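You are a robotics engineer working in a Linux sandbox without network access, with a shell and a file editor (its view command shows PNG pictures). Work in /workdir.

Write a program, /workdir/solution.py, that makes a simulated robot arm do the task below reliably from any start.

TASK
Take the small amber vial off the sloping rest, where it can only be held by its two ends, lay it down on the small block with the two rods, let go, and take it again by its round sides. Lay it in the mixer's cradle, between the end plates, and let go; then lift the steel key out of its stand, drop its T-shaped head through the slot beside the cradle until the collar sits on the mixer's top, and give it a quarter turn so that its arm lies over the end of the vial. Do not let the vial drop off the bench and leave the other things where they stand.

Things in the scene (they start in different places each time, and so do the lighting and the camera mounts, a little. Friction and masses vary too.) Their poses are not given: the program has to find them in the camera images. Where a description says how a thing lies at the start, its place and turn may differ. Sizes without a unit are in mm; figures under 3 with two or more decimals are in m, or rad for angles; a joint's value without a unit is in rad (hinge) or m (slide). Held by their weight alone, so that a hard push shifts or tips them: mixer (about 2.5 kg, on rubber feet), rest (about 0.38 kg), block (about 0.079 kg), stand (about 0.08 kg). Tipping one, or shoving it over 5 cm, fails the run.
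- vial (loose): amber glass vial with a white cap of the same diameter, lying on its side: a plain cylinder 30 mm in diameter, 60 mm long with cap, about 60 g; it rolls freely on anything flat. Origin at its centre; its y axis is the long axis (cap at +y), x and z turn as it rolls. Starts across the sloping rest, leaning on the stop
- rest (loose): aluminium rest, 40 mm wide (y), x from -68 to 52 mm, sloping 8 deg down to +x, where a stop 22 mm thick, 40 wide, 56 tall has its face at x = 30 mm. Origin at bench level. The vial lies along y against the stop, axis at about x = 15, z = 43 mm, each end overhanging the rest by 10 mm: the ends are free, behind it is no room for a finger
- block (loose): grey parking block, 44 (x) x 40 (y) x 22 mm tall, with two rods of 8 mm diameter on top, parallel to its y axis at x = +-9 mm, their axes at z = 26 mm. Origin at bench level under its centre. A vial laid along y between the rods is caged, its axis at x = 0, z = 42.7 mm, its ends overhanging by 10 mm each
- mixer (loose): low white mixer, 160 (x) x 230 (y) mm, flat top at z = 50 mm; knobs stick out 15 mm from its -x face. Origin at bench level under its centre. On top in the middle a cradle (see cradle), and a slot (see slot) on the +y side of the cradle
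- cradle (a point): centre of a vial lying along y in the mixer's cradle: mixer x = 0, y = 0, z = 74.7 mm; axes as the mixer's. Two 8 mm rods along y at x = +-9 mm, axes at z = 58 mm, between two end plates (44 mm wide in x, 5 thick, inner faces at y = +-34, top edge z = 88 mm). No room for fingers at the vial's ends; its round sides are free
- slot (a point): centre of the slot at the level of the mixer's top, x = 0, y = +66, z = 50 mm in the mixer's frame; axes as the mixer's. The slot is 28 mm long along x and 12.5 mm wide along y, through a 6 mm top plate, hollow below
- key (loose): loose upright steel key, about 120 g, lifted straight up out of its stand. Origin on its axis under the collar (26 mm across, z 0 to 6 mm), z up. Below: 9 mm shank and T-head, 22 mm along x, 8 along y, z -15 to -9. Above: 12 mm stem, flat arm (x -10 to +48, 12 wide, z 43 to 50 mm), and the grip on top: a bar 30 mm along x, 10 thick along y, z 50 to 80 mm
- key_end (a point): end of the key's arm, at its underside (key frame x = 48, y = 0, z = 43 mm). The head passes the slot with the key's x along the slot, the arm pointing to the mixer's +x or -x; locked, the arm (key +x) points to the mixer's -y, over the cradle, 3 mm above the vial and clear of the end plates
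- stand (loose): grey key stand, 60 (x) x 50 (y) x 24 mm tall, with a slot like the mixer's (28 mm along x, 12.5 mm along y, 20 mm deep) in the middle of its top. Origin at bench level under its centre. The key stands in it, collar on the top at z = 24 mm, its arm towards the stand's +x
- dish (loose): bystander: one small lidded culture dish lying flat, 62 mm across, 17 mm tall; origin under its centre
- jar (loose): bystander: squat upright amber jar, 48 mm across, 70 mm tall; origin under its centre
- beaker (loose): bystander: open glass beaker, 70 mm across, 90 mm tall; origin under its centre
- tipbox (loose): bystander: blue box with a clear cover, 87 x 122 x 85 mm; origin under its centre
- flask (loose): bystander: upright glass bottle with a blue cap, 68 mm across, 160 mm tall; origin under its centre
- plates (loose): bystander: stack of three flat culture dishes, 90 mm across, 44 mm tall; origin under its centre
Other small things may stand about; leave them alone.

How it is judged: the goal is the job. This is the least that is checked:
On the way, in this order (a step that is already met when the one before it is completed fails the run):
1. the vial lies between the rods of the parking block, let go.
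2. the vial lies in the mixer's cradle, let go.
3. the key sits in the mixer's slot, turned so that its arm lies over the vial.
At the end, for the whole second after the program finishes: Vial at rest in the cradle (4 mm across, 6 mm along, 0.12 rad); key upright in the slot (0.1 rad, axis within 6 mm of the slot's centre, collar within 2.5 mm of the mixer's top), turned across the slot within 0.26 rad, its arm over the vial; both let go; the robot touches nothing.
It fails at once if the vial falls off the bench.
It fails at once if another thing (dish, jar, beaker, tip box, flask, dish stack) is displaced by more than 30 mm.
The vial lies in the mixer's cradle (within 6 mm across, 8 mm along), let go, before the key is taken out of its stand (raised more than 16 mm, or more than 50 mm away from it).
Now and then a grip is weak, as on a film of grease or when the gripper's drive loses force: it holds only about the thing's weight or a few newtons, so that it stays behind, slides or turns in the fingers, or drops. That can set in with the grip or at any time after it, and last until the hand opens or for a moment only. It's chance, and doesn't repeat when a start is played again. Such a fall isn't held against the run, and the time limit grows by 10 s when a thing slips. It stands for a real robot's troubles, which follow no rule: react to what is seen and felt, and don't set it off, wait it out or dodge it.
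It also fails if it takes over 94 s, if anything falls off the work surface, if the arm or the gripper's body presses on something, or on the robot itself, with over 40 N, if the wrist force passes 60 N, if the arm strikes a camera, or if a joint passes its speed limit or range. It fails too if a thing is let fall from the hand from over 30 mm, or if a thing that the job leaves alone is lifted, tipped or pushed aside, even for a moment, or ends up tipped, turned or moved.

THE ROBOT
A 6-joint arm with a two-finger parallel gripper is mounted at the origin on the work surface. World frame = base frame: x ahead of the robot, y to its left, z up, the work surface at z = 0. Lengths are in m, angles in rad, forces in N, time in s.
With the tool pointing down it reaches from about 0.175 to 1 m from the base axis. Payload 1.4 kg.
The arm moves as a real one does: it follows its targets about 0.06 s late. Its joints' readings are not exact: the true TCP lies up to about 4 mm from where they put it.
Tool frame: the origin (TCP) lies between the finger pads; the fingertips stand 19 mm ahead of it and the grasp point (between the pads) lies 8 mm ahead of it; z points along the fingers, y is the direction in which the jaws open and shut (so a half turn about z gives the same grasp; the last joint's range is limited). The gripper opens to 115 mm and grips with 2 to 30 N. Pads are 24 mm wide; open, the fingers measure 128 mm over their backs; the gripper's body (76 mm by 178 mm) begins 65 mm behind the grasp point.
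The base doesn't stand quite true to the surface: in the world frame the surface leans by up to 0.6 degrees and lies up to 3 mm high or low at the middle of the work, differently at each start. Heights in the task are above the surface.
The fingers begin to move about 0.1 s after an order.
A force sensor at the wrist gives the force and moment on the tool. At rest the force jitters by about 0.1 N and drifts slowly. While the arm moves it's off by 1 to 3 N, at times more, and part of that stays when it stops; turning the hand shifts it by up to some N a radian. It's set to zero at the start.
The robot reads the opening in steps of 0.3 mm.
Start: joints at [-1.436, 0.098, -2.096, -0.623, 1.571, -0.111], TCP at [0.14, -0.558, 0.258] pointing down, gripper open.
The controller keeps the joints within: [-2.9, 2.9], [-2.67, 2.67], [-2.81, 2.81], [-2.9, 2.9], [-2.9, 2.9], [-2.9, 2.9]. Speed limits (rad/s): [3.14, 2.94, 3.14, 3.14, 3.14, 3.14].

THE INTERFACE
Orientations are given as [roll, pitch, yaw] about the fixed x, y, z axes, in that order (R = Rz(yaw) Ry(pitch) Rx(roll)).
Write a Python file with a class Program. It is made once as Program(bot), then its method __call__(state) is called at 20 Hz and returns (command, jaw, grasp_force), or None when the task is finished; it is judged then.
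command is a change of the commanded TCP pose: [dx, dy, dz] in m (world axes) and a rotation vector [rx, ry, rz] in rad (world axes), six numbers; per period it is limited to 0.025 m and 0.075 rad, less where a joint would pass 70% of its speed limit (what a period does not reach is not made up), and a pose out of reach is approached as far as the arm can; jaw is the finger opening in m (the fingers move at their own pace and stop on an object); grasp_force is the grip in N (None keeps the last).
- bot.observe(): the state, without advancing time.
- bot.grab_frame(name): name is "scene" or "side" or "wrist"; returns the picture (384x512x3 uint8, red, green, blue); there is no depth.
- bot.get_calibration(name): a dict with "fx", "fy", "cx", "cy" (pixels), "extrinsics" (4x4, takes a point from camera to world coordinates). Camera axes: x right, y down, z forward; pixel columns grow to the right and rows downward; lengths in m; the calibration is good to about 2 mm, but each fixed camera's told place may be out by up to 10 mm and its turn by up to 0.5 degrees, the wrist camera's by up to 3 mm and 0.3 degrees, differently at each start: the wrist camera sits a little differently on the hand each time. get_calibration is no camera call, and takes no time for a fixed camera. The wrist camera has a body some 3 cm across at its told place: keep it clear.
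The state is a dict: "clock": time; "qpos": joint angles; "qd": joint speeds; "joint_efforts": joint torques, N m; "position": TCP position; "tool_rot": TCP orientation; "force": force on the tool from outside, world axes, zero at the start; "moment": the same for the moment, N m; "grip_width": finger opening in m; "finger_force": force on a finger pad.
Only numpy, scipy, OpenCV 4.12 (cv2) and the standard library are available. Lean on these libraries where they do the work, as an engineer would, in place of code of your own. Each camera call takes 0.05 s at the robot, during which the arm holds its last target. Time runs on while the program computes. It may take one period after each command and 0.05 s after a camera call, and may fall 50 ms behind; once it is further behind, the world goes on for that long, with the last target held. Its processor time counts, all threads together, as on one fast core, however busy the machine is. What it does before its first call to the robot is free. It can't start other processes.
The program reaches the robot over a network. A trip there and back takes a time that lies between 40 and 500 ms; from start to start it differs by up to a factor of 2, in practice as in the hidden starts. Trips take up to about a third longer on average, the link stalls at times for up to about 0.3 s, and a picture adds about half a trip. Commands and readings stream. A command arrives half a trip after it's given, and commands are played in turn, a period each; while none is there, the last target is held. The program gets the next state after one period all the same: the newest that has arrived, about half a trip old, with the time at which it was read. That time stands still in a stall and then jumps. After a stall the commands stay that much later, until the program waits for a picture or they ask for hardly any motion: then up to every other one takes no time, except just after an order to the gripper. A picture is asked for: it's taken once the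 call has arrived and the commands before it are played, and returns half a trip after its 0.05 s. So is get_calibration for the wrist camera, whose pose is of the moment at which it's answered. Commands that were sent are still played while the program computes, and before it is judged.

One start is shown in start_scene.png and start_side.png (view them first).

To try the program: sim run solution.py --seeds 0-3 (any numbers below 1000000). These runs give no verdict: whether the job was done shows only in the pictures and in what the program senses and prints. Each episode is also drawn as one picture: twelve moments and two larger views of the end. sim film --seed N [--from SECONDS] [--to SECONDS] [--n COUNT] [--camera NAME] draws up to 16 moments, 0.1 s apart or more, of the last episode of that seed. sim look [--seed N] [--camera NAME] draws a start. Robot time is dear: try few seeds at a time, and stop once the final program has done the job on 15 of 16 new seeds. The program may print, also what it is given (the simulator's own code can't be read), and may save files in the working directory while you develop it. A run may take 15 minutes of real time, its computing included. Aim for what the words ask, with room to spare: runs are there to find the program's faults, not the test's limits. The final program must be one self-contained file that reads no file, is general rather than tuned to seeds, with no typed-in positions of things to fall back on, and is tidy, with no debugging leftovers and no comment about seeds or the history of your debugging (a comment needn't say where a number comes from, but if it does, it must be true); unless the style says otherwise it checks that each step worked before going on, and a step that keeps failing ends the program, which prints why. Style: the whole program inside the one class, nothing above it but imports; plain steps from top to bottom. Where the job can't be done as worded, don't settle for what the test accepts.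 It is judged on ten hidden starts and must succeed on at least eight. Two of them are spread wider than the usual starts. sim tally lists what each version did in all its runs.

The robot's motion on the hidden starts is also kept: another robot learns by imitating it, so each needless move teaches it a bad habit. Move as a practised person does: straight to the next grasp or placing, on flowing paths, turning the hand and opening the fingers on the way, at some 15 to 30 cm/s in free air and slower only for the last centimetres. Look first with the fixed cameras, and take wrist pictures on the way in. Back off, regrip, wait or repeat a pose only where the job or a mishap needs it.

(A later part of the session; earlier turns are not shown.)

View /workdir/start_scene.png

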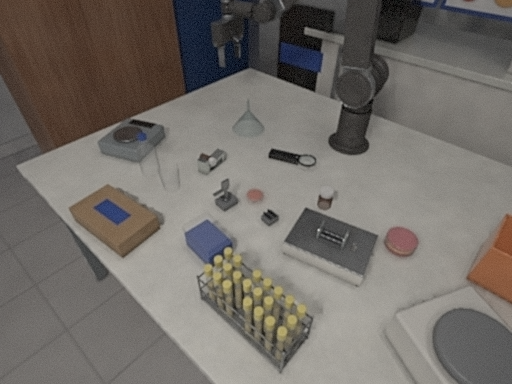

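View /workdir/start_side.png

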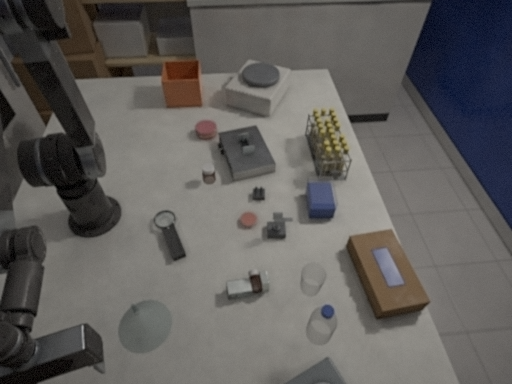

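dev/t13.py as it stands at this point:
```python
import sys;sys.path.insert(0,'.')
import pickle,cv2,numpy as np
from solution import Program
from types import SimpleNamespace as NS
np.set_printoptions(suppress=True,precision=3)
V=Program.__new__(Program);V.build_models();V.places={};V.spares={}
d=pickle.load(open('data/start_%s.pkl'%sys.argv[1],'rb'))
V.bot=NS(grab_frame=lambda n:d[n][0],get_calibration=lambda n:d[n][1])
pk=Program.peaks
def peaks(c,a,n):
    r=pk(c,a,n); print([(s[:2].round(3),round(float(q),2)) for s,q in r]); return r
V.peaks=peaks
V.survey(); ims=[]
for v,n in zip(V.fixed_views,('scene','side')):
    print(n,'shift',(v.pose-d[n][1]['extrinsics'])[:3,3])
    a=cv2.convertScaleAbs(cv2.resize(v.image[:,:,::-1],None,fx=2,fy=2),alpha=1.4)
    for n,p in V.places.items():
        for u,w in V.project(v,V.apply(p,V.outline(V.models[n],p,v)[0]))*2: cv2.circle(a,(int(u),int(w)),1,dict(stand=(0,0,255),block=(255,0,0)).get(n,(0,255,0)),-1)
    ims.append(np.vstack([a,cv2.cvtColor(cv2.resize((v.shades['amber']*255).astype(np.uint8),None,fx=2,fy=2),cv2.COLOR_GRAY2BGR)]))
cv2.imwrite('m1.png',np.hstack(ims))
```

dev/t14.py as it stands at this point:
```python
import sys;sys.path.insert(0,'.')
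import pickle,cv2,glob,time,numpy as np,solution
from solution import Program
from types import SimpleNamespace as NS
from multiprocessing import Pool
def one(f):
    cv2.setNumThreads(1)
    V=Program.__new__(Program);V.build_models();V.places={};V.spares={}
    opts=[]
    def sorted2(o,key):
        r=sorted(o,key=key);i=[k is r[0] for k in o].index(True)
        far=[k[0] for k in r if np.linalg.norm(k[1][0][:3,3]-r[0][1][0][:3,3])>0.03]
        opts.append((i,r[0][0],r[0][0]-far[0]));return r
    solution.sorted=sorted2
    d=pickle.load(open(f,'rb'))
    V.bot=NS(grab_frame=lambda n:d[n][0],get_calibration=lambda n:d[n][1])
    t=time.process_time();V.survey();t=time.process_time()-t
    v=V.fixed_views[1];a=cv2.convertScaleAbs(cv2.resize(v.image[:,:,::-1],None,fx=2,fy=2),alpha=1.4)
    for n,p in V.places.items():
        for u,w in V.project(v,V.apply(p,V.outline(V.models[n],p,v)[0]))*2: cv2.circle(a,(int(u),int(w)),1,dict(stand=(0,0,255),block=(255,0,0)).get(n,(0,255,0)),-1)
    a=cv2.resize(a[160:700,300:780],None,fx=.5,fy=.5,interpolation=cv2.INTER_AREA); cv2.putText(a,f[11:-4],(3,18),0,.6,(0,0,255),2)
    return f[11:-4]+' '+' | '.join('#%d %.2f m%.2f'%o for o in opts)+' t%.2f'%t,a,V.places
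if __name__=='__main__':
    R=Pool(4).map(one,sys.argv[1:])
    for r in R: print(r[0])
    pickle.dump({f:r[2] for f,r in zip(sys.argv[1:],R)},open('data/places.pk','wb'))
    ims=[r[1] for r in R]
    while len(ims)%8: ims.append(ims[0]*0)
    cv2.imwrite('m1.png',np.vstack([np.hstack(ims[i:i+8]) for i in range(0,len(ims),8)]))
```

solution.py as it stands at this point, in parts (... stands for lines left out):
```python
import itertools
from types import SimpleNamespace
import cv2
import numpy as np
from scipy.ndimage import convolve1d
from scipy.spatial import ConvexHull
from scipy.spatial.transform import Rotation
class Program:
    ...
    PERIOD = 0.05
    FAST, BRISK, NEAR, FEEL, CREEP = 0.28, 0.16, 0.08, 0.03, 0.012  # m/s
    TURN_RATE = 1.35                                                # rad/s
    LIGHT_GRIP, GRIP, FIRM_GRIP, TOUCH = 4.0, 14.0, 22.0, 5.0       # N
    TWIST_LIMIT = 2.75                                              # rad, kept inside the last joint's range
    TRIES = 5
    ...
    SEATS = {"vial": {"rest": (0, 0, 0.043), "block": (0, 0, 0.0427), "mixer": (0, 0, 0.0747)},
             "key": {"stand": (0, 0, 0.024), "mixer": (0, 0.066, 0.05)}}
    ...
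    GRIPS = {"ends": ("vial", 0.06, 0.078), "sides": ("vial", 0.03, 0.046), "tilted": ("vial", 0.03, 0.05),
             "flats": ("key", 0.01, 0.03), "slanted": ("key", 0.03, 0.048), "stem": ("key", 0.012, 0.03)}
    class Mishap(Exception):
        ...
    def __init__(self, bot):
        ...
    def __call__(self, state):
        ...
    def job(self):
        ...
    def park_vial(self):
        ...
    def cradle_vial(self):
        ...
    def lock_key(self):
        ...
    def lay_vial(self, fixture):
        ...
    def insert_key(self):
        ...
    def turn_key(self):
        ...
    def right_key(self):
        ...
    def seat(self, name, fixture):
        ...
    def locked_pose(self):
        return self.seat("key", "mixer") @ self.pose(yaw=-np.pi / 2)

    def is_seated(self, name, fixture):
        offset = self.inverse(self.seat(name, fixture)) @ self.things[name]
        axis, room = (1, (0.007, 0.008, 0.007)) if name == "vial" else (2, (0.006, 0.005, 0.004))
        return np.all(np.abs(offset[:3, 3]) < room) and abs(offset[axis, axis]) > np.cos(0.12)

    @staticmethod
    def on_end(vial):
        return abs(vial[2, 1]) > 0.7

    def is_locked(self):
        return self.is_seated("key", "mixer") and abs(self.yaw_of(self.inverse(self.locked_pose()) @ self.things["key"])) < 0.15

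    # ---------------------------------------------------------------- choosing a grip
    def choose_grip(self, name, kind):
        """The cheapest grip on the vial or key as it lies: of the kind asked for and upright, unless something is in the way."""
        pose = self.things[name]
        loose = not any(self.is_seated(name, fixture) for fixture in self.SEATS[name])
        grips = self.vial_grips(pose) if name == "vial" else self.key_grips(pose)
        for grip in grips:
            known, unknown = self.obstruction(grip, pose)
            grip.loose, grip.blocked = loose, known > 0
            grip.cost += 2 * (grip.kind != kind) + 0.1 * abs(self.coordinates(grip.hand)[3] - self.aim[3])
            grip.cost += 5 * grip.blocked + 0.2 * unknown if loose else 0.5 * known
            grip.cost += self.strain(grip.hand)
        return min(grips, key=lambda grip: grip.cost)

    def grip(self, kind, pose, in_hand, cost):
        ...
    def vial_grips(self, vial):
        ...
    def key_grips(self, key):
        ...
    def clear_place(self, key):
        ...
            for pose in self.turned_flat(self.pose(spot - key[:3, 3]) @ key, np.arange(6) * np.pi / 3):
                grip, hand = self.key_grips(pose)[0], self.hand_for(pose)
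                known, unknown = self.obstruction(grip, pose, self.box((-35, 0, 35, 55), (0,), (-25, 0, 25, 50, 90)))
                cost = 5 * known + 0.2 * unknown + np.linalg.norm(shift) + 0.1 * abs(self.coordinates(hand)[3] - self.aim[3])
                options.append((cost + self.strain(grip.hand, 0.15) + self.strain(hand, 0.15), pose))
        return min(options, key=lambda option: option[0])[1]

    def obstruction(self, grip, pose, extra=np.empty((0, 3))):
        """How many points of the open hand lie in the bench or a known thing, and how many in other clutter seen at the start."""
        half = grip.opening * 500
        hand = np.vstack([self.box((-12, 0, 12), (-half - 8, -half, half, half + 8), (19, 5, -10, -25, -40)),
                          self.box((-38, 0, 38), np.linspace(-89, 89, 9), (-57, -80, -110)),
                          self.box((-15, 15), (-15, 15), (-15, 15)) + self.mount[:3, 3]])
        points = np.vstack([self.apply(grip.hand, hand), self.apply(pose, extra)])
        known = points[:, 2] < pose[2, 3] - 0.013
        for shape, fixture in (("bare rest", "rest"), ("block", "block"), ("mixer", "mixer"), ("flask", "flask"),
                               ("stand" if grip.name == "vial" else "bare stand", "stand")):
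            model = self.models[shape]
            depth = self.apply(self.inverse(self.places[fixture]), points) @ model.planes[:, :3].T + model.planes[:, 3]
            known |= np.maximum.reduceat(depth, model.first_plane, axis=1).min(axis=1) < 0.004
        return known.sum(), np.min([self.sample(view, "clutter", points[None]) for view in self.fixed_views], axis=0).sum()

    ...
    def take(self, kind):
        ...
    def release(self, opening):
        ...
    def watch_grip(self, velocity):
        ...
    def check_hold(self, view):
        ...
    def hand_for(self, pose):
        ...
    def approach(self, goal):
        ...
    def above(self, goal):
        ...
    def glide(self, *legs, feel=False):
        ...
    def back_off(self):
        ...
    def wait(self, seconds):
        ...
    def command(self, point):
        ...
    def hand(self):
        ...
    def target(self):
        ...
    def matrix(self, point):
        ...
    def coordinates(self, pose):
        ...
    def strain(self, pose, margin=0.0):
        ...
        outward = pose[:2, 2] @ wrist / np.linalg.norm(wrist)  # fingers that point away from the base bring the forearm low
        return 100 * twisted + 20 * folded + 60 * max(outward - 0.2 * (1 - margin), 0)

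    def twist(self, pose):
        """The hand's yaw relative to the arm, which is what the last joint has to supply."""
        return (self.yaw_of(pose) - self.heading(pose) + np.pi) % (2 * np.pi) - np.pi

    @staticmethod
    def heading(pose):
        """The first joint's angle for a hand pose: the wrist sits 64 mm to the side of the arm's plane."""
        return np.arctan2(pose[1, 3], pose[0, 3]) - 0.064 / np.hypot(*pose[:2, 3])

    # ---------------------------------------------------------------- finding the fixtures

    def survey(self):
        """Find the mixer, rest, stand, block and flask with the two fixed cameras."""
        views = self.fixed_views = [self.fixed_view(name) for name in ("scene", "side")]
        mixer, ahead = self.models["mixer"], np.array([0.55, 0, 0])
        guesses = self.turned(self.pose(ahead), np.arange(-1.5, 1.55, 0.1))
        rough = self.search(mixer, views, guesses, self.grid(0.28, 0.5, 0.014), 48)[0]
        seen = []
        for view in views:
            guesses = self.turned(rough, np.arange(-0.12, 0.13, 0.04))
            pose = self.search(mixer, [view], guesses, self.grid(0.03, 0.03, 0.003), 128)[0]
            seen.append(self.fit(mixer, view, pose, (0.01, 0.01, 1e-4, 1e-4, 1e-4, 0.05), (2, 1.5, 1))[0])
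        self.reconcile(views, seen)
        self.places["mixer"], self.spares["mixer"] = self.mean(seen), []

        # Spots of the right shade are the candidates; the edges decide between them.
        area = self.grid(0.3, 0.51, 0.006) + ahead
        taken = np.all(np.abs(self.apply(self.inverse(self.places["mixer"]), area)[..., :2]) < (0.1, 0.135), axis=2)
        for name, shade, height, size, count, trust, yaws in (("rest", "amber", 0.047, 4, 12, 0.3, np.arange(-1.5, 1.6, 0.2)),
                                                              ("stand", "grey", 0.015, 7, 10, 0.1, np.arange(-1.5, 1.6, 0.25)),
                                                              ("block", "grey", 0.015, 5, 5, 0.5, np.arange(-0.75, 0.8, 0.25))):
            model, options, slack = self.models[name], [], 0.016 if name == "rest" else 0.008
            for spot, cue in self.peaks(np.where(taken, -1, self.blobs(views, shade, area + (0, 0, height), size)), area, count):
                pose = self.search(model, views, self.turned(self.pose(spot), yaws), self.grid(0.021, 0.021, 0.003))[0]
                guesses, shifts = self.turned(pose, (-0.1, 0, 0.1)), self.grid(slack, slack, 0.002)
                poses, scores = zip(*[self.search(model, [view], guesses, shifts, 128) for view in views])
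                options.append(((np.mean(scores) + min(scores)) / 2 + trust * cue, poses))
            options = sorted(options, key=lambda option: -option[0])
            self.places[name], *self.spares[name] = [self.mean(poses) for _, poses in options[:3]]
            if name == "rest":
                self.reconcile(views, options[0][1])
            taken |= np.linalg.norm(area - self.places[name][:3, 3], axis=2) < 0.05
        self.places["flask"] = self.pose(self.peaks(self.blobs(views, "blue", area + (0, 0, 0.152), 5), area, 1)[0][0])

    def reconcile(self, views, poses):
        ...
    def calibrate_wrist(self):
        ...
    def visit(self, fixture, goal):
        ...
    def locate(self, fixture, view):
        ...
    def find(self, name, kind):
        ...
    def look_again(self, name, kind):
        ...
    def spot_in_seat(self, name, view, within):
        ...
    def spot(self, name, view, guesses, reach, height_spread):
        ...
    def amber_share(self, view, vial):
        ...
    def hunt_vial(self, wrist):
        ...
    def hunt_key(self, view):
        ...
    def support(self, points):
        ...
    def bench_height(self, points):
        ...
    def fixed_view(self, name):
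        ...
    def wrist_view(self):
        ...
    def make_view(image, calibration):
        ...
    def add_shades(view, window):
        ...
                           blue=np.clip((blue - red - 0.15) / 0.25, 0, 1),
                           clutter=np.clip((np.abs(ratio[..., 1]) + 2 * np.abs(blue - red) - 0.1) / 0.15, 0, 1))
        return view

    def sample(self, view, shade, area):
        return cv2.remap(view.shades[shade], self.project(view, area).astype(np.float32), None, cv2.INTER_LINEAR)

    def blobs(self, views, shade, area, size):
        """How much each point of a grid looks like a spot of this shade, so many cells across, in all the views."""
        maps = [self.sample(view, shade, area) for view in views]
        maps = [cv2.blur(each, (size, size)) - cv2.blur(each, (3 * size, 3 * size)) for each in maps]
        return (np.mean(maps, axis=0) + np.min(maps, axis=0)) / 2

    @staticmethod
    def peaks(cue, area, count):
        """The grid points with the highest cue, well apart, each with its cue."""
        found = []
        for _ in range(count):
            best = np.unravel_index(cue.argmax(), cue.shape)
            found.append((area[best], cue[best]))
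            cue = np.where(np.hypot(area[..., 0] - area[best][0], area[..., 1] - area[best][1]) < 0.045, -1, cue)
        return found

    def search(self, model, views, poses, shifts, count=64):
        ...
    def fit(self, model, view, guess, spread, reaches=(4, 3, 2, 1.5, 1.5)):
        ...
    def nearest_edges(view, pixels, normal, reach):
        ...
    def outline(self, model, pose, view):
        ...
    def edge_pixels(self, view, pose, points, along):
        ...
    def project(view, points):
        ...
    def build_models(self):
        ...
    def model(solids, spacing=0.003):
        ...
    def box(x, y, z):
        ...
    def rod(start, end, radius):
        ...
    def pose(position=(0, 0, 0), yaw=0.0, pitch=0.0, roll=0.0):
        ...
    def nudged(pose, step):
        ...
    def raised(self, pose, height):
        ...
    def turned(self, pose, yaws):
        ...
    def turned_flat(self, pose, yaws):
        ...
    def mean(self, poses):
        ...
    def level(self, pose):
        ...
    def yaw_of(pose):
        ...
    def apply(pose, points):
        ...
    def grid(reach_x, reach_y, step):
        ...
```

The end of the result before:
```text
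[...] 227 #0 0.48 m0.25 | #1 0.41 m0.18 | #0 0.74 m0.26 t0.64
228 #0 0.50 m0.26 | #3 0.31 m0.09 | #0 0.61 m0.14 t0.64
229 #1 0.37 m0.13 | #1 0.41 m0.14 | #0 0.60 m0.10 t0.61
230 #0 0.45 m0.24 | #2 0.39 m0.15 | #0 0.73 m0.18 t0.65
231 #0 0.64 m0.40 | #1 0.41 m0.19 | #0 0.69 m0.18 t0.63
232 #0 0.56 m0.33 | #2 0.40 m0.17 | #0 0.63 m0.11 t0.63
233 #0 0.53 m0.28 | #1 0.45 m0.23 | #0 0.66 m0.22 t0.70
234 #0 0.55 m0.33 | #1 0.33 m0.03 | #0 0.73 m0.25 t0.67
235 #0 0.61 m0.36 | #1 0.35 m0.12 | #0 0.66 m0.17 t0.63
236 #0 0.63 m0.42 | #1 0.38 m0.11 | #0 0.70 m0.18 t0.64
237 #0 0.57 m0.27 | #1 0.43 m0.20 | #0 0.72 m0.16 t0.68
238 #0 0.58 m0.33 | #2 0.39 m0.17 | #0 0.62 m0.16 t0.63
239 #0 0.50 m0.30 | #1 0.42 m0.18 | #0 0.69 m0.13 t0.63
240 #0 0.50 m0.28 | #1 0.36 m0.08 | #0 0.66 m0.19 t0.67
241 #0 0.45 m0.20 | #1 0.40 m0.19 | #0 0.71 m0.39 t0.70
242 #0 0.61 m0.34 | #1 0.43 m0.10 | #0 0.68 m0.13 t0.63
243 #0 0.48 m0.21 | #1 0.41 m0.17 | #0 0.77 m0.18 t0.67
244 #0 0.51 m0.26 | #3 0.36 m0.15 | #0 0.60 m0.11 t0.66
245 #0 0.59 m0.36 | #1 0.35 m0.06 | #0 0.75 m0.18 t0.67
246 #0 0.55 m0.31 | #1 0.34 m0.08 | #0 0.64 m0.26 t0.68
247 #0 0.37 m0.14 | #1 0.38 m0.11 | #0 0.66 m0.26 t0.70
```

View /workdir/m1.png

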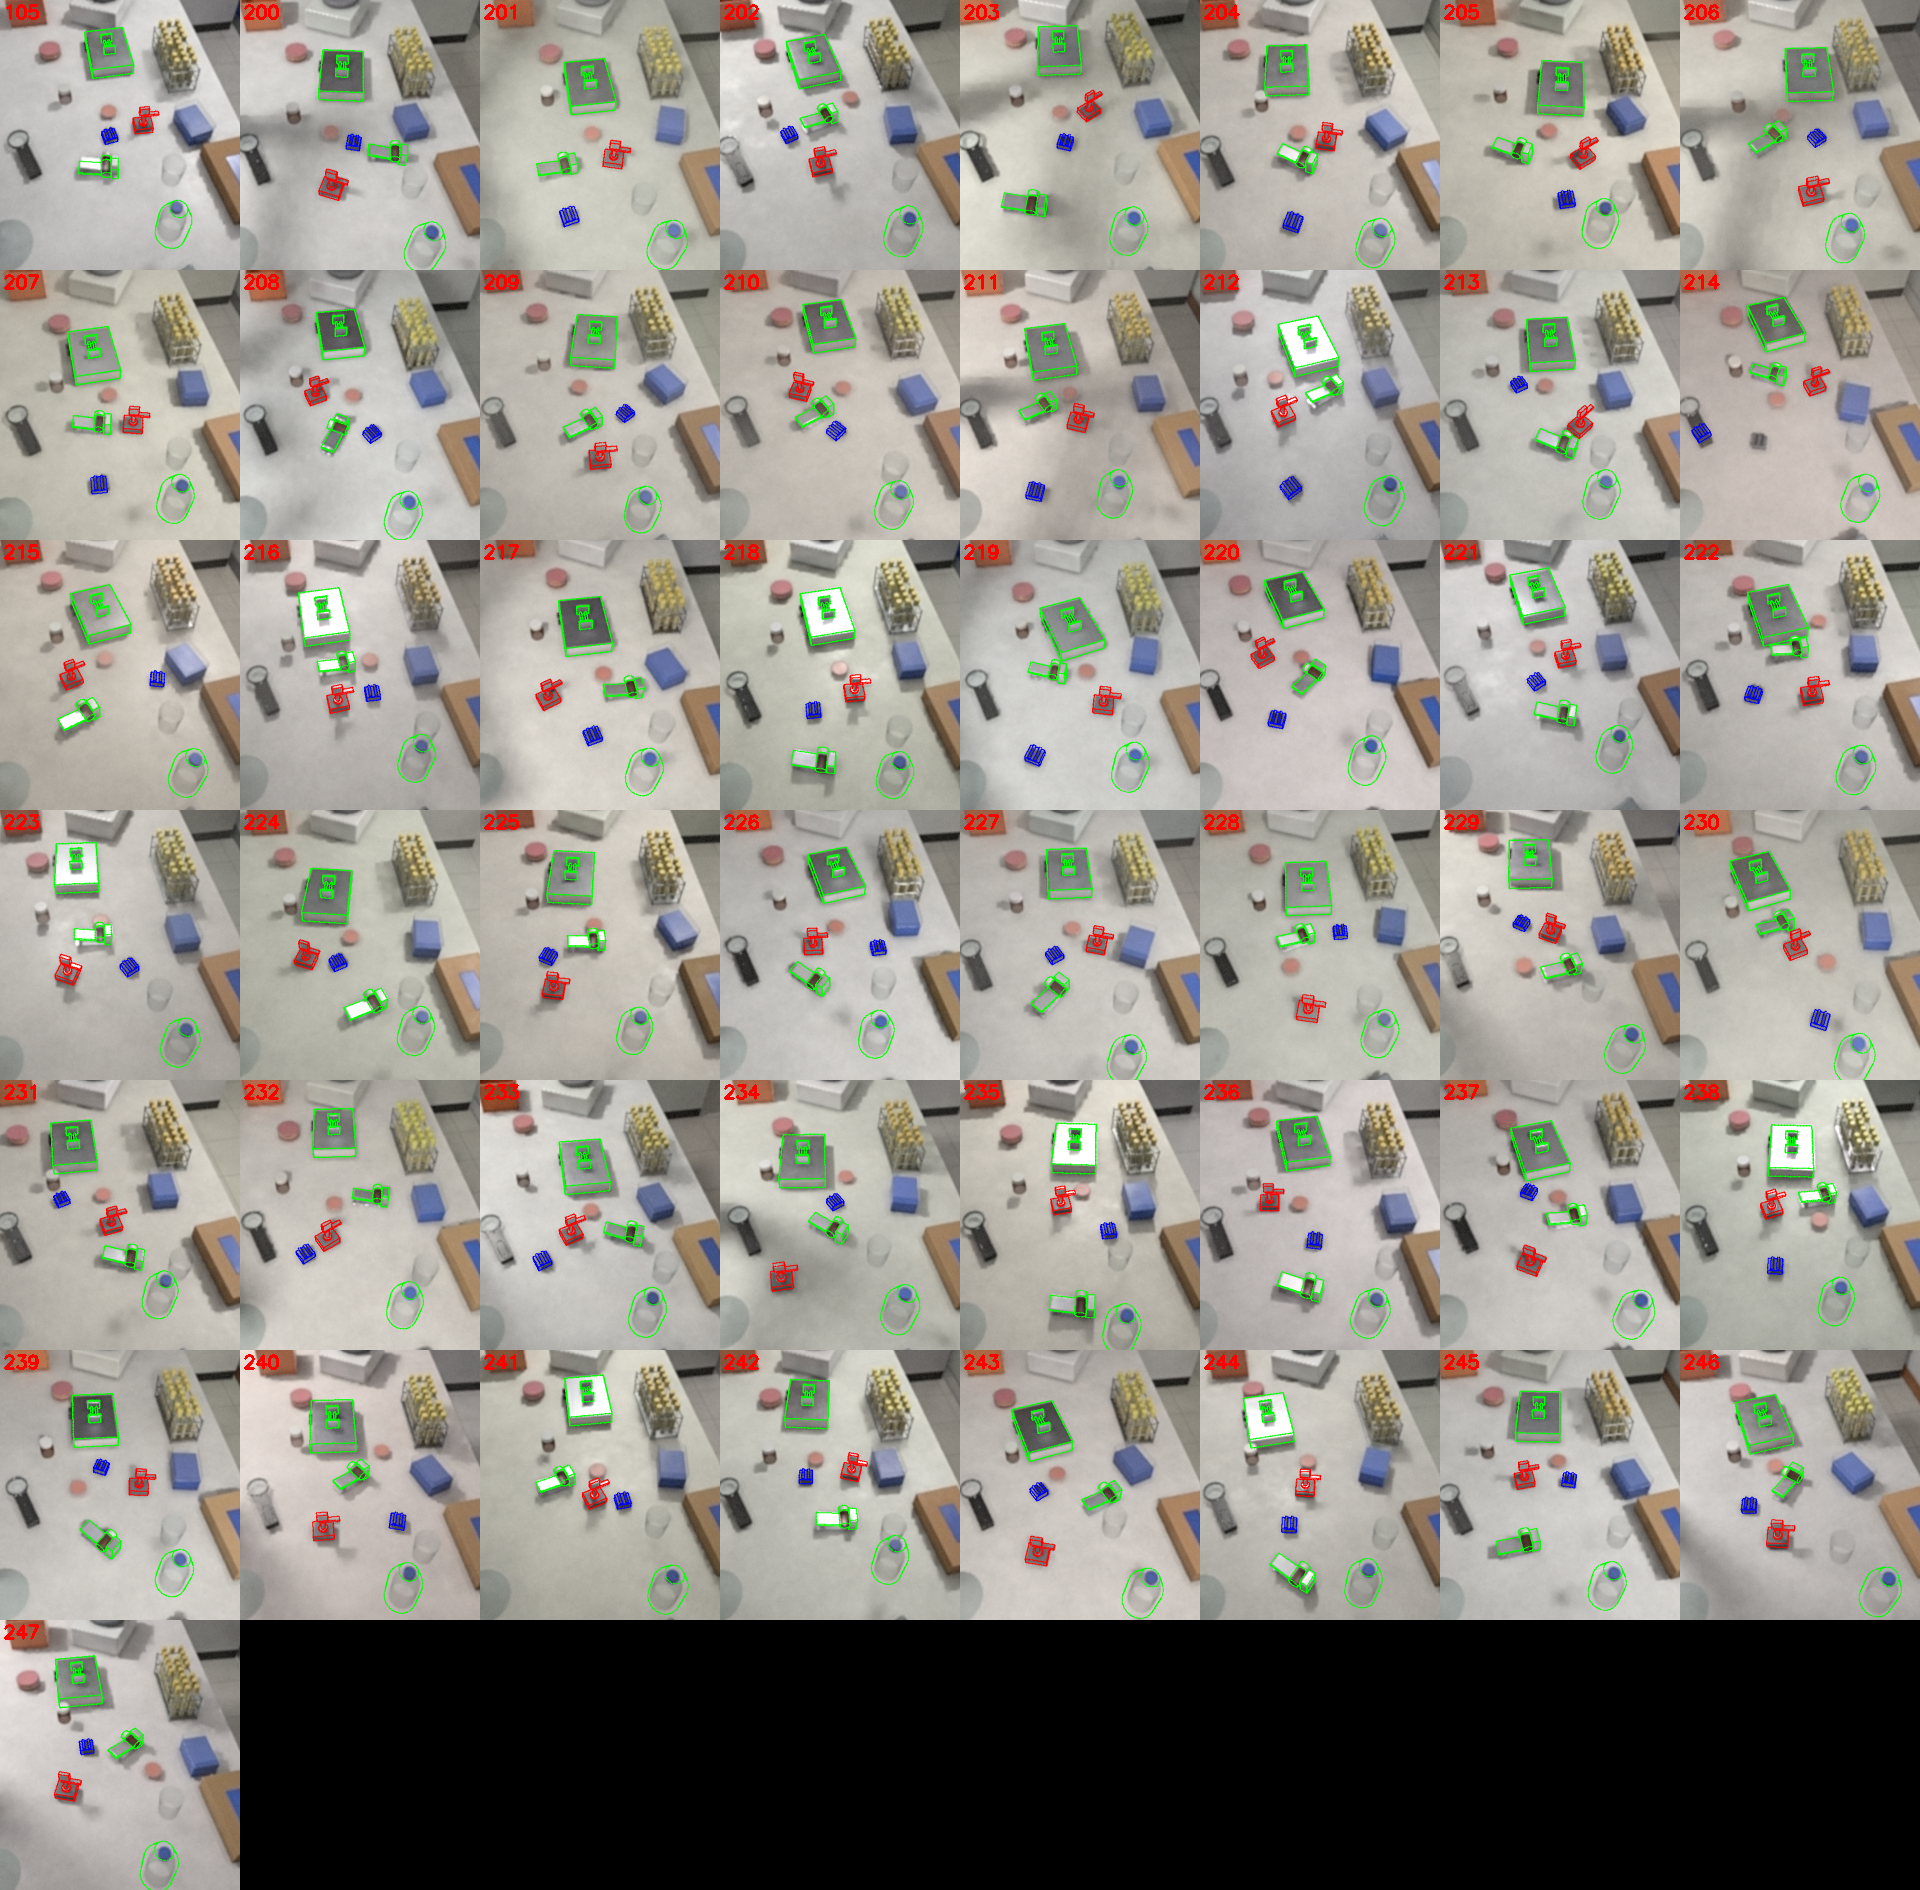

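```bash
cd /workdir && sed -i "s/shades\['amber'\]/shades[sys.argv[2]]/" dev/t13.py && python3 dev/t13.py 214 grey
```

View /workdir/m1.png

```text
[(array([0.538, 0.036]), 0.53), (array([0.43, 0.12]), 0.16), (array([ 0.85 , -0.144]), 0.14), (array([0.394, 0.384]), 0.12), (array([ 0.85 , -0.414]), 0.1), (array([0.58 , 0.006]), 0.08), (array([0.406, 0.054]), 0.07), (array([0.424, 0.348]), 0.06), (array([ 0.526, -0.072]), 0.03), (array([0.394, 0.3  ]), 0.03), (array([0.772, 0.084]), 0.03), (array([0.82 , 0.084]), 0.03)]
[(array([ 0.454, -0.198]), 0.68), (array([ 0.292, -0.162]), 0.53), (array([ 0.676, -0.006]), 0.48), (array([ 0.268, -0.09 ]), 0.31), (array([ 0.664, -0.51 ]), 0.3), (array([0.814, 0.348]), 0.17), (array([ 0.772, -0.042]), 0.13), (array([0.694, 0.036]), 0.12), (array([ 0.658, -0.048]), 0.12), (array([0.82 , 0.126]), 0.11)]
[(array([ 0.454, -0.198]), 0.64), (array([ 0.286, -0.168]), 0.51), (array([ 0.67, -0.51]), 0.32), (array([ 0.268, -0.078]), 0.24), (array([0.808, 0.348]), 0.23)]
[(array([ 0.7  , -0.438]), 0.48)]
scene shift [-0.003  0.011  0.   ]
side shift [ 0.003 -0.011 -0.   ]
```

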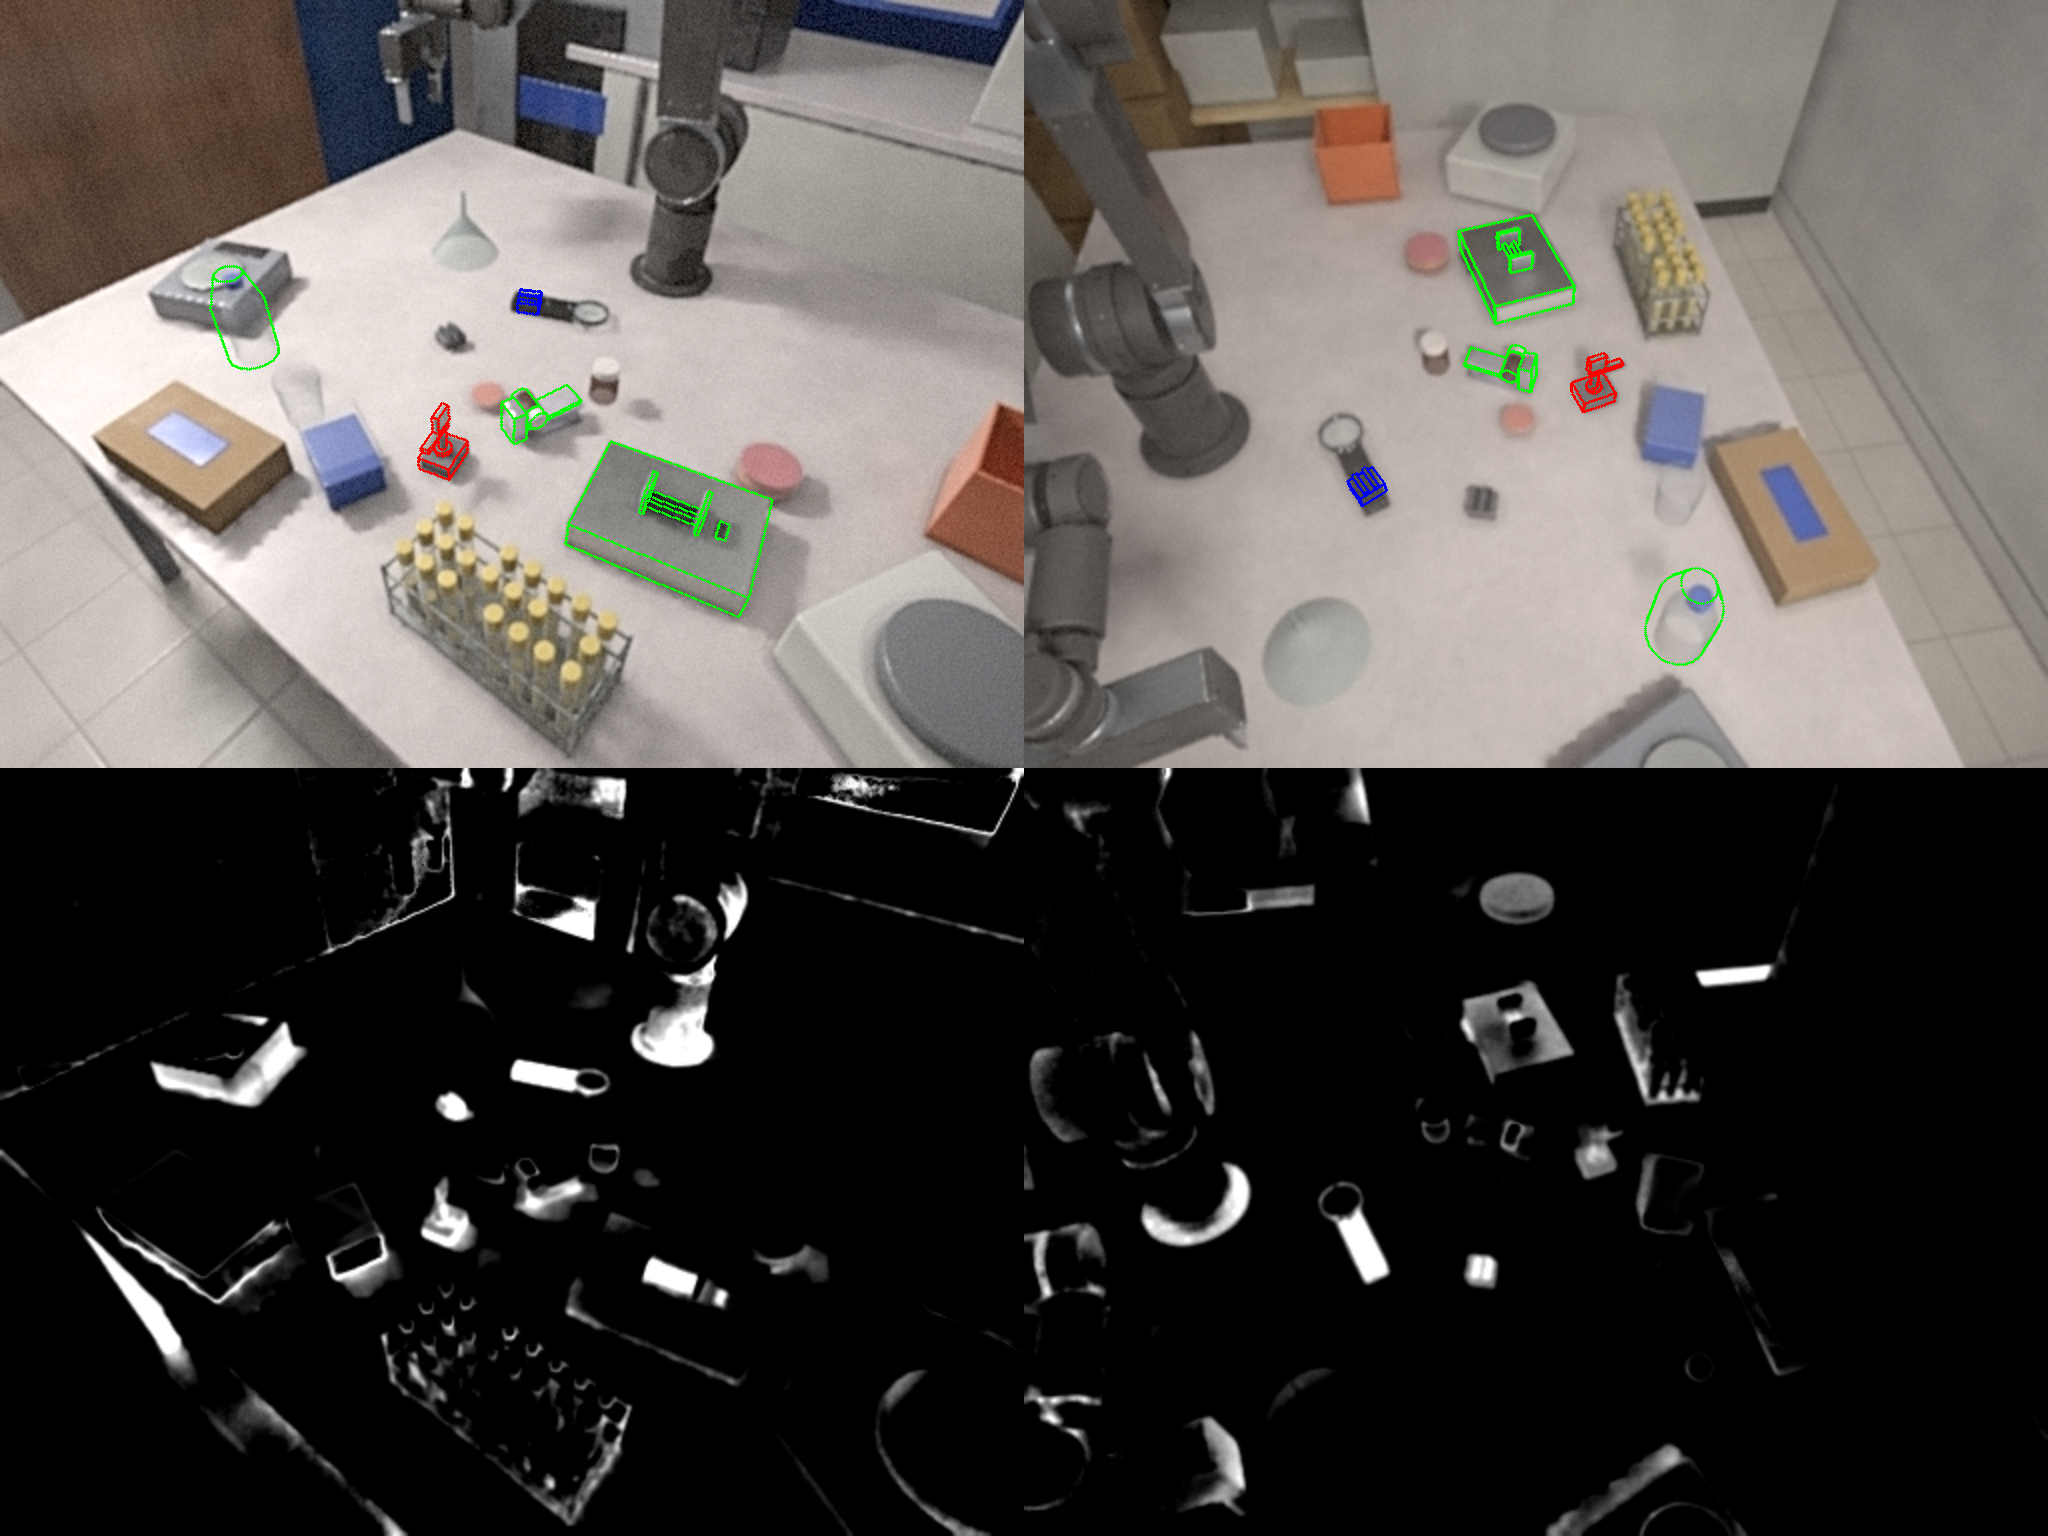

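```bash
cd /workdir && export OMP_NUM_THREADS=1 OPENBLAS_NUM_THREADS=1; cat > dev/sum.py <<'E'
import sys,re,numpy as np,pickle
L=[l for l in sys.stdin]
A=np.array([[float(x) for x in re.findall(r'[#m ](-?\d+\.?\d*)',l)][:9] for l in L])
for k,n in enumerate(('rest','stand','block')): print(n,'rank',np.sort(A[:,3*k])[::-1][:5],'margin',np.sort(A[:,3*k+2])[:8])
try:
    a,b=pickle.load(open('data/places.pk','rb')),pickle.load(open('data/places0.pk','rb'))
    print([(f[11:-4],n) for f in a for n in a[f] if np.linalg.norm((a[f][n]-b[f][n])[:3,3])>0.02])
except Exception as e: print(e)
E
python3 dev/t14.py data/start_*.pkl | python3 dev/sum.py; cp data/places.pk data/places0.pk; cp solution.py dev/pre_ring.py
for cfg in "1.4 0.3 1" "1.4 0.5 0.5" "1.2 0.3 1" "1.6 0.4 1"; do set -- $cfg; python3 - $1 $2 $3 <<'E'
import sys
s=open('dev/pre_ring.py').read()
a='''        maps = [cv2.blur(each, (size, size)) - cv2.blur(each, (3 * size, 3 * size)) for each in maps]
'''
b='''        r = round(%s * size); ring = cv2.circle(np.zeros((2*r+1, 2*r+1), np.uint8), (r, r), r, 1)
        maps = [cv2.blur(each, (size, size)) - %s * cv2.dilate(cv2.blur(each, (size, size)), ring) - %s * cv2.blur(each, (3 * size, 3 * size)) for each in maps]
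'''%tuple(sys.argv[1:])
assert a in s; open('solution.py','w').write(s.replace(a,b))
E
echo == $cfg; python3 dev/t14.py data/start_*.pkl | python3 dev/sum.py; done; cp dev/pre_ring.py solution.py
```

```text
rest rank [6. 3. 1. 1. 0.] margin [0.12 0.13 0.13 0.13 0.14 0.15 0.19 0.19]
stand rank [3. 3. 3. 3. 2.] margin [0.03 0.06 0.08 0.08 0.08 0.08 0.08 0.08]
block rank [1. 1. 0. 0. 0.] margin [0.01 0.01 0.03 0.06 0.06 0.06 0.1  0.11]
[Errno 2] No such file or directory: 'data/places0.pk'
== 1.4 0.3 1
rest rank [1. 1. 1. 0. 0.] margin [0.09 0.1  0.13 0.13 0.14 0.15 0.17 0.18]
stand rank [1. 1. 1. 1. 1.] margin [0.03 0.05 0.06 0.07 0.07 0.08 0.08 0.08]
block rank [1. 0. 0. 0. 0.] margin [0.04 0.08 0.1  0.13 0.13 0.14 0.15 0.15]
[('16', 'block'), ('214', 'block')]
== 1.4 0.5 0.5
rest rank [2. 1. 1. 1. 1.] margin [0.09 0.09 0.13 0.13 0.15 0.16 0.17 0.19]
stand rank [1. 1. 1. 1. 1.] margin [0.03 0.05 0.07 0.07 0.07 0.07 0.08 0.08]
block rank [0. 0. 0. 0. 0.] margin [0.04 0.1  0.1  0.13 0.14 0.15 0.16 0.16]
[('16', 'block'), ('214', 'block')]
== 1.2 0.3 1
rest rank [6. 2. 1. 1. 0.] margin [0.08 0.12 0.13 0.13 0.14 0.14 0.15 0.16]
stand rank [2. 1. 1. 1. 1.] margin [0.02 0.05 0.07 0.07 0.07 0.07 0.08 0.08]
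block rank [1. 0. 0. 0. 0.] margin [0.02 0.05 0.07 0.11 0.11 0.12 0.12 0.13]
[('16', 'block'), ('214', 'block')]
== 1.6 0.4 1
rest rank [1. 1. 0. 0. 0.] margin [0.07 0.1  0.13 0.13 0.14 0.15 0.17 0.17]
stand rank [2. 1. 1. 1. 1.] margin [0.03 0.05 0.07 0.07 0.07 0.07 0.08 0.08]
block rank [1. 0. 0. 0. 0.] margin [0.08 0.12 0.13 0.16 0.17 0.18 0.18 0.19]
[('16', 'block'), ('214', 'block')]
```

```bash
cd /workdir && export OMP_NUM_THREADS=1 OPENBLAS_NUM_THREADS=1; python3 - <<'E'
s=open('solution.py').read()
i=s.index('    def blobs(');j=s.index('    @staticmethod\n    def peaks')
s=s[:i]+'''    def blobs(self, views, shade, area, size):
        """How much each point of a grid looks like an isolated spot of this shade, so many cells across, in all the views."""
        radius, maps = round(1.6 * size), []
        ring = cv2.circle(np.zeros((2 * radius + 1,) * 2, np.uint8), (radius, radius), radius, 1)
        for view in views:
            share = self.sample(view, shade, area)
            spot = cv2.blur(share, (size, size))
            maps.append(spot - cv2.blur(share, (3 * size, 3 * size)) - 0.4 * cv2.dilate(spot, ring))
        return (np.mean(maps, axis=0) + np.min(maps, axis=0)) / 2

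'''+s[j:]
s=s.replace('("rest", "amber", 0.047, 4, 12, 0.3','("rest", "amber", 0.047, 4, 10, 0.3').replace('("stand", "grey", 0.015, 7, 10, 0.1','("stand", "grey", 0.015, 7, 8, 0.1')
open('solution.py','w').write(s)
E
python3 dev/t14.py data/start_*.pkl | python3 dev/sum.py; python3 dev/t14.py data/start_?.pkl data/start_??.pkl | sort -k7 | head -40 | grep -E 'm0.0[0-7]'
python3 - <<'E'
import pickle,numpy as np
from scipy.spatial.transform import Rotation as R
P=pickle.load(open('data/places0.pk','rb'))
for n in ('mixer','rest','stand','block','flask'):
    A=np.array([[*p[n][:2,3],np.arctan2(p[n][1,0],p[n][0,0])] for p in P.values()]); print(n,A.min(0).round(2),A.max(0).round(2))
E
```

View /workdir/m1.png

```text
rest rank [1. 1. 0. 0. 0.] margin [0.07 0.1  0.13 0.13 0.14 0.15 0.17 0.17]
stand rank [2. 1. 1. 1. 1.] margin [0.03 0.05 0.07 0.07 0.07 0.07 0.08 0.08]
block rank [1. 0. 0. 0. 0.] margin [0.08 0.12 0.13 0.16 0.17 0.18 0.18 0.19]
[('16', 'block'), ('214', 'block')]
mixer [ 0.43  0.09 -0.24] [0.66 0.34 0.25]
rest [ 0.41 -0.38 -0.85] [0.7  0.04 1.05]
stand [ 0.37 -0.37 -0.5 ] [0.67 0.02 0.65]
block [ 0.28 -0.36 -0.7 ] [0.7  0.03 0.7 ]
flask [ 0.61 -0.47  0.  ] [ 0.72 -0.38  0.  ]
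```

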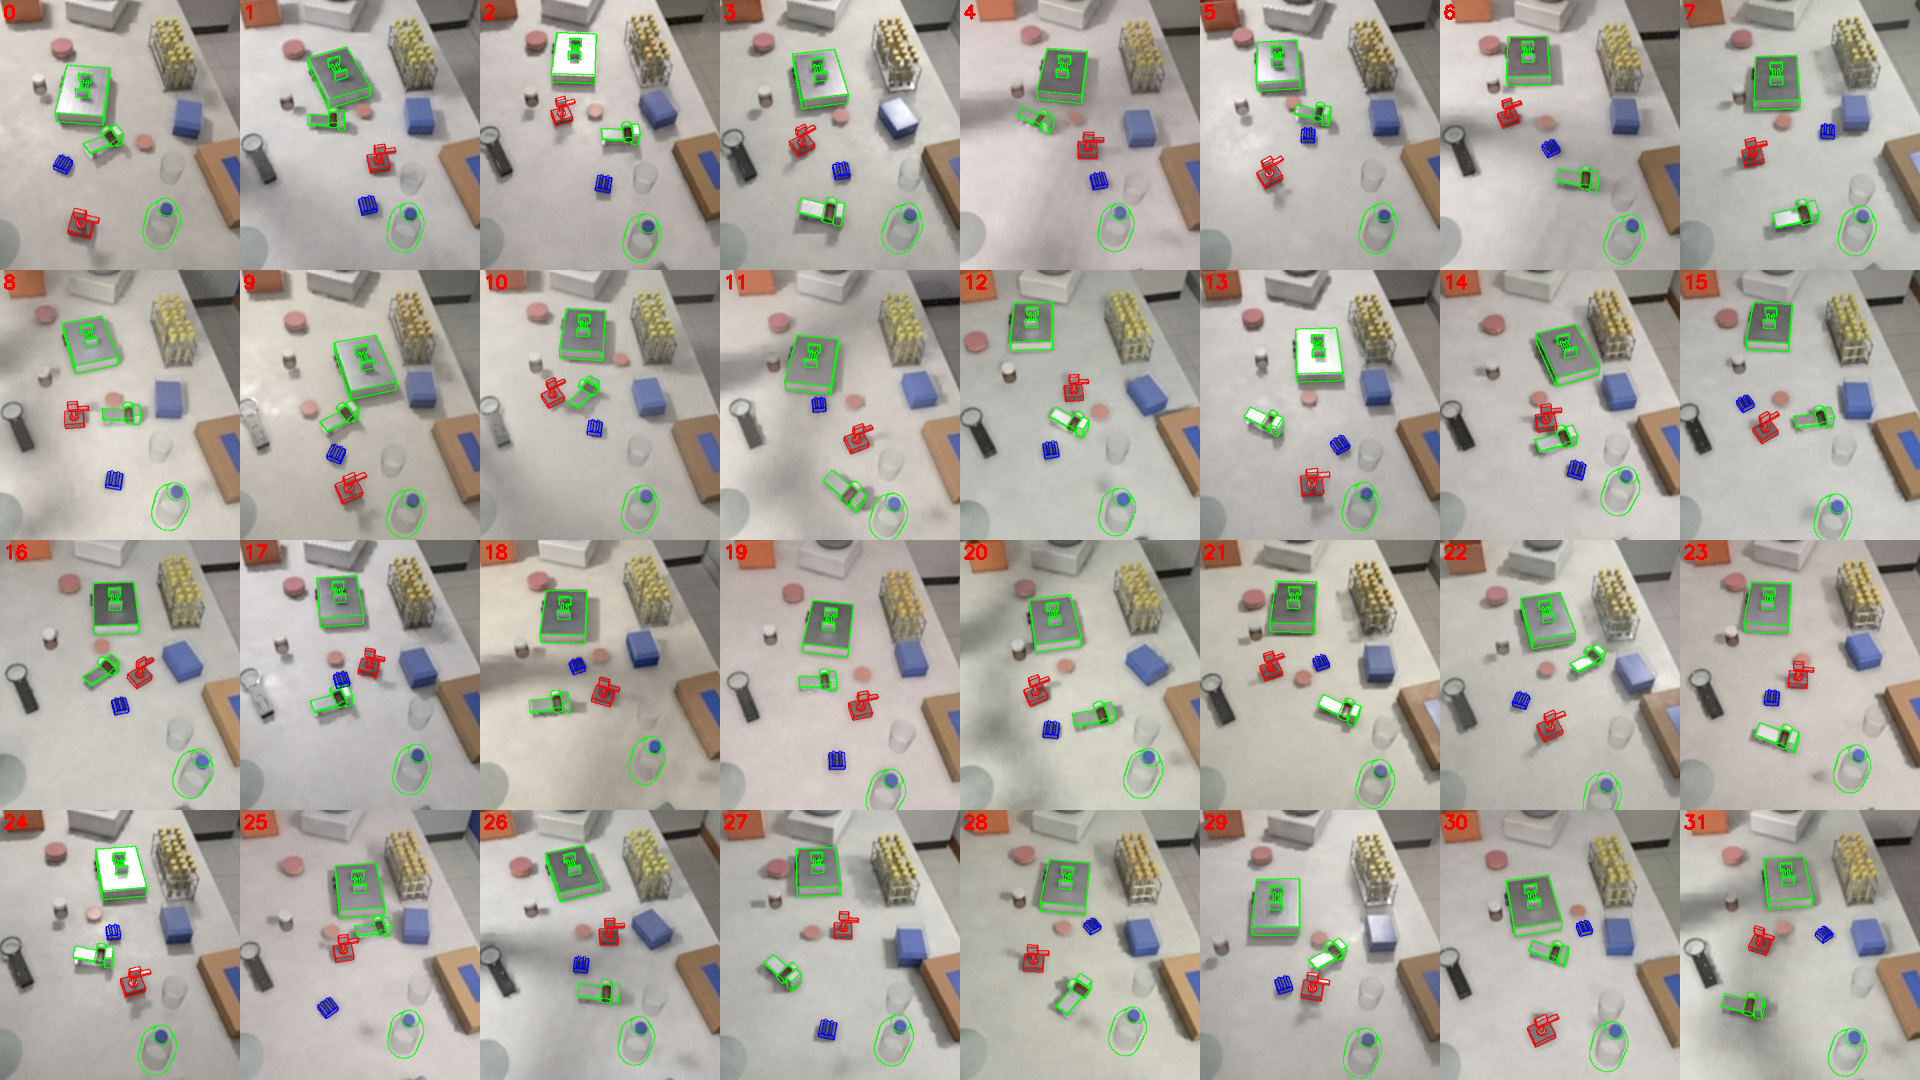

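```bash
cd /workdir && export OMP_NUM_THREADS=1 OPENBLAS_NUM_THREADS=1; python3 dev/t14.py data/start_*.pkl >/dev/null; python3 - <<'E'
import pickle,numpy as np
from solution import Program as Pr
P=pickle.load(open('data/places.pk','rb'))
def gap(fx,fl,yaw):
    d=Pr.apply(np.linalg.inv(fx@Pr.pose(yaw=yaw)),fl[:3,3])[:2]
    return np.linalg.norm(np.maximum(np.abs(d)-(0.038,0.089),0))
rows=[]
for f,p in P.items():
    rows.append((f[11:-4],gap(p['rest'],p['flask'],0),gap(p['block'],p['flask'],0),gap(p['block'],p['flask'],np.pi/2),min(gap(p['block'],p['flask'],y) for y in np.linspace(0,1.57,9)),min(gap(p['block'],p['flask'],y) for y in np.linspace(0,-1.57,9)),gap(p['stand'],p['flask'],0)))
for r in sorted(rows,key=lambda r:min(r[1:]))[:12]: print(r[0],np.round(np.array(r[1:])*1000))
E
```

```text
1 [325.  35.  63.  27.  35. 138.]
205 [266.  33.  66.  27.  33. 144.]
14 [130.  87.  37.  37.  37. 216.]
230 [400.  69.  57.  44.  57. 295.]
224 [ 49. 237. 287. 232. 232. 350.]
231 [ 59. 368. 414. 366. 366. 193.]
19 [299.  78.  76.  61.  76. 185.]
235 [ 64. 232. 283. 225. 226. 361.]
4 [356.  75. 126.  67.  67. 184.]
206 [291. 246. 273. 246. 246.  68.]
9 [257. 200. 163. 163. 163.  73.]
8 [224. 118.  73.  73.  73. 310.]
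```

```bash
cd /workdir && python3 - <<'E'
s=open('solution.py').read()
def rep(a,b,n=1):
    global s
    assert s.count(a)==n,(a,s.count(a))
    s=s.replace(a,b)
rep('''            grip.cost += self.strain(grip.hand)
''','''            grip.cost += self.strain(grip.hand)
            if parked:
                grip.cost += 50 * (grip.kind != kind) + np.interp(self.flask_gap(grip.hand), (0.02, 0.04), (1.5, 0))
''')
rep('''        grips = self.vial_grips(pose) if name == "vial" else self.key_grips(pose)
''','''        parked = name == "vial" and self.is_seated("vial", "block")
        grips = self.vial_grips(pose) if name == "vial" else self.key_grips(pose)
''')
rep('''    def obstruction(self, grip''','''    def flask_gap(self, hand):
        """The least distance between the flask's axis and the gripper's body while the hand turns to this pose."""
        yaws = np.linspace(self.aim[3], self.coordinates(hand)[3], 7)
        offsets = Rotation.from_euler("z", -yaws[:, None]).apply(self.places["flask"][:3, 3] - hand[:3, 3])[:, :2]
        return np.linalg.norm(np.maximum(np.abs(offsets) - (0.038, 0.089), 0), axis=1).min()

    def obstruction(self, grip''')
open('solution.py','w').write(s)
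E
python3 - <<'E'
import pickle,numpy as np,time,collections
from solution import Program as Pr
from types import SimpleNamespace as NS
P=pickle.load(open('data/places.pk','rb'))
V=Pr.__new__(Pr);V.build_models(); V.mount=V.pose((0.08,-0.008,-0.131)); V.held=None
C=collections.Counter()
for f,p in P.items():
    d=pickle.load(open(f,'rb')); V.bot=NS(grab_frame=lambda n:d[n][0],get_calibration=lambda n:d[n][1])
    V.fixed_views=[V.fixed_view(n) for n in('scene','side')]; V.places=p
    V.aim=np.array([.14,-.558,.257,-1.32,0,0]); V.things={'vial':V.seat('vial','rest')}
    g=V.choose_grip('vial','ends'); a=V.coordinates(g.hand)
    V.aim=V.coordinates(V.seat('vial','block')@V.inverse(g.in_hand)); V.things={'vial':V.seat('vial','block')}
    t=time.process_time(); h=V.choose_grip('vial','sides'); t=time.process_time()-t; b=V.coordinates(h.hand)
    turn=b[3]-V.aim[3]; gap=V.flask_gap(h.hand)
    V.aim=V.coordinates(V.seat('vial','mixer')@V.inverse(h.in_hand)); V.things={'key':V.seat('key','stand')}; k=V.choose_grip('key','flats')
    odd=abs(a[3])>1.3 or abs(a[4:]).max()>.05 or abs(b[4:]).max()>.05 or turn<0 or abs(V.coordinates(k.hand)[3])>1.3 or g.kind!='ends'
    if odd or gap<0.045: print(f[11:-4],g.kind,a[3:].round(2),h.kind,'turn %.2f'%turn,b[4:].round(2),'gap %.3f'%gap,'key',V.coordinates(k.hand)[3].round(2),'t %.3f'%t)
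E
```

```text
1 ends [-0.15  0.    0.  ] sides turn -1.57 [0. 0.] gap 0.035 key 0.0 t 0.017
14 ends [0.2 0.  0. ] sides turn 1.57 [ 0.  -0.2] gap 0.039 key -0.0 t 0.014
205 ends [-0.4  0.   0. ] sides turn -1.57 [0. 0.] gap 0.033 key 0.5 t 0.015
212 ends [0.4 0.  0. ] sides turn -1.57 [0. 0.] gap 0.154 key 0.35 t 0.014
230 ends [0.3 0.  0. ] sides turn 1.57 [0. 0.] gap 0.044 key 0.3 t 0.016
```

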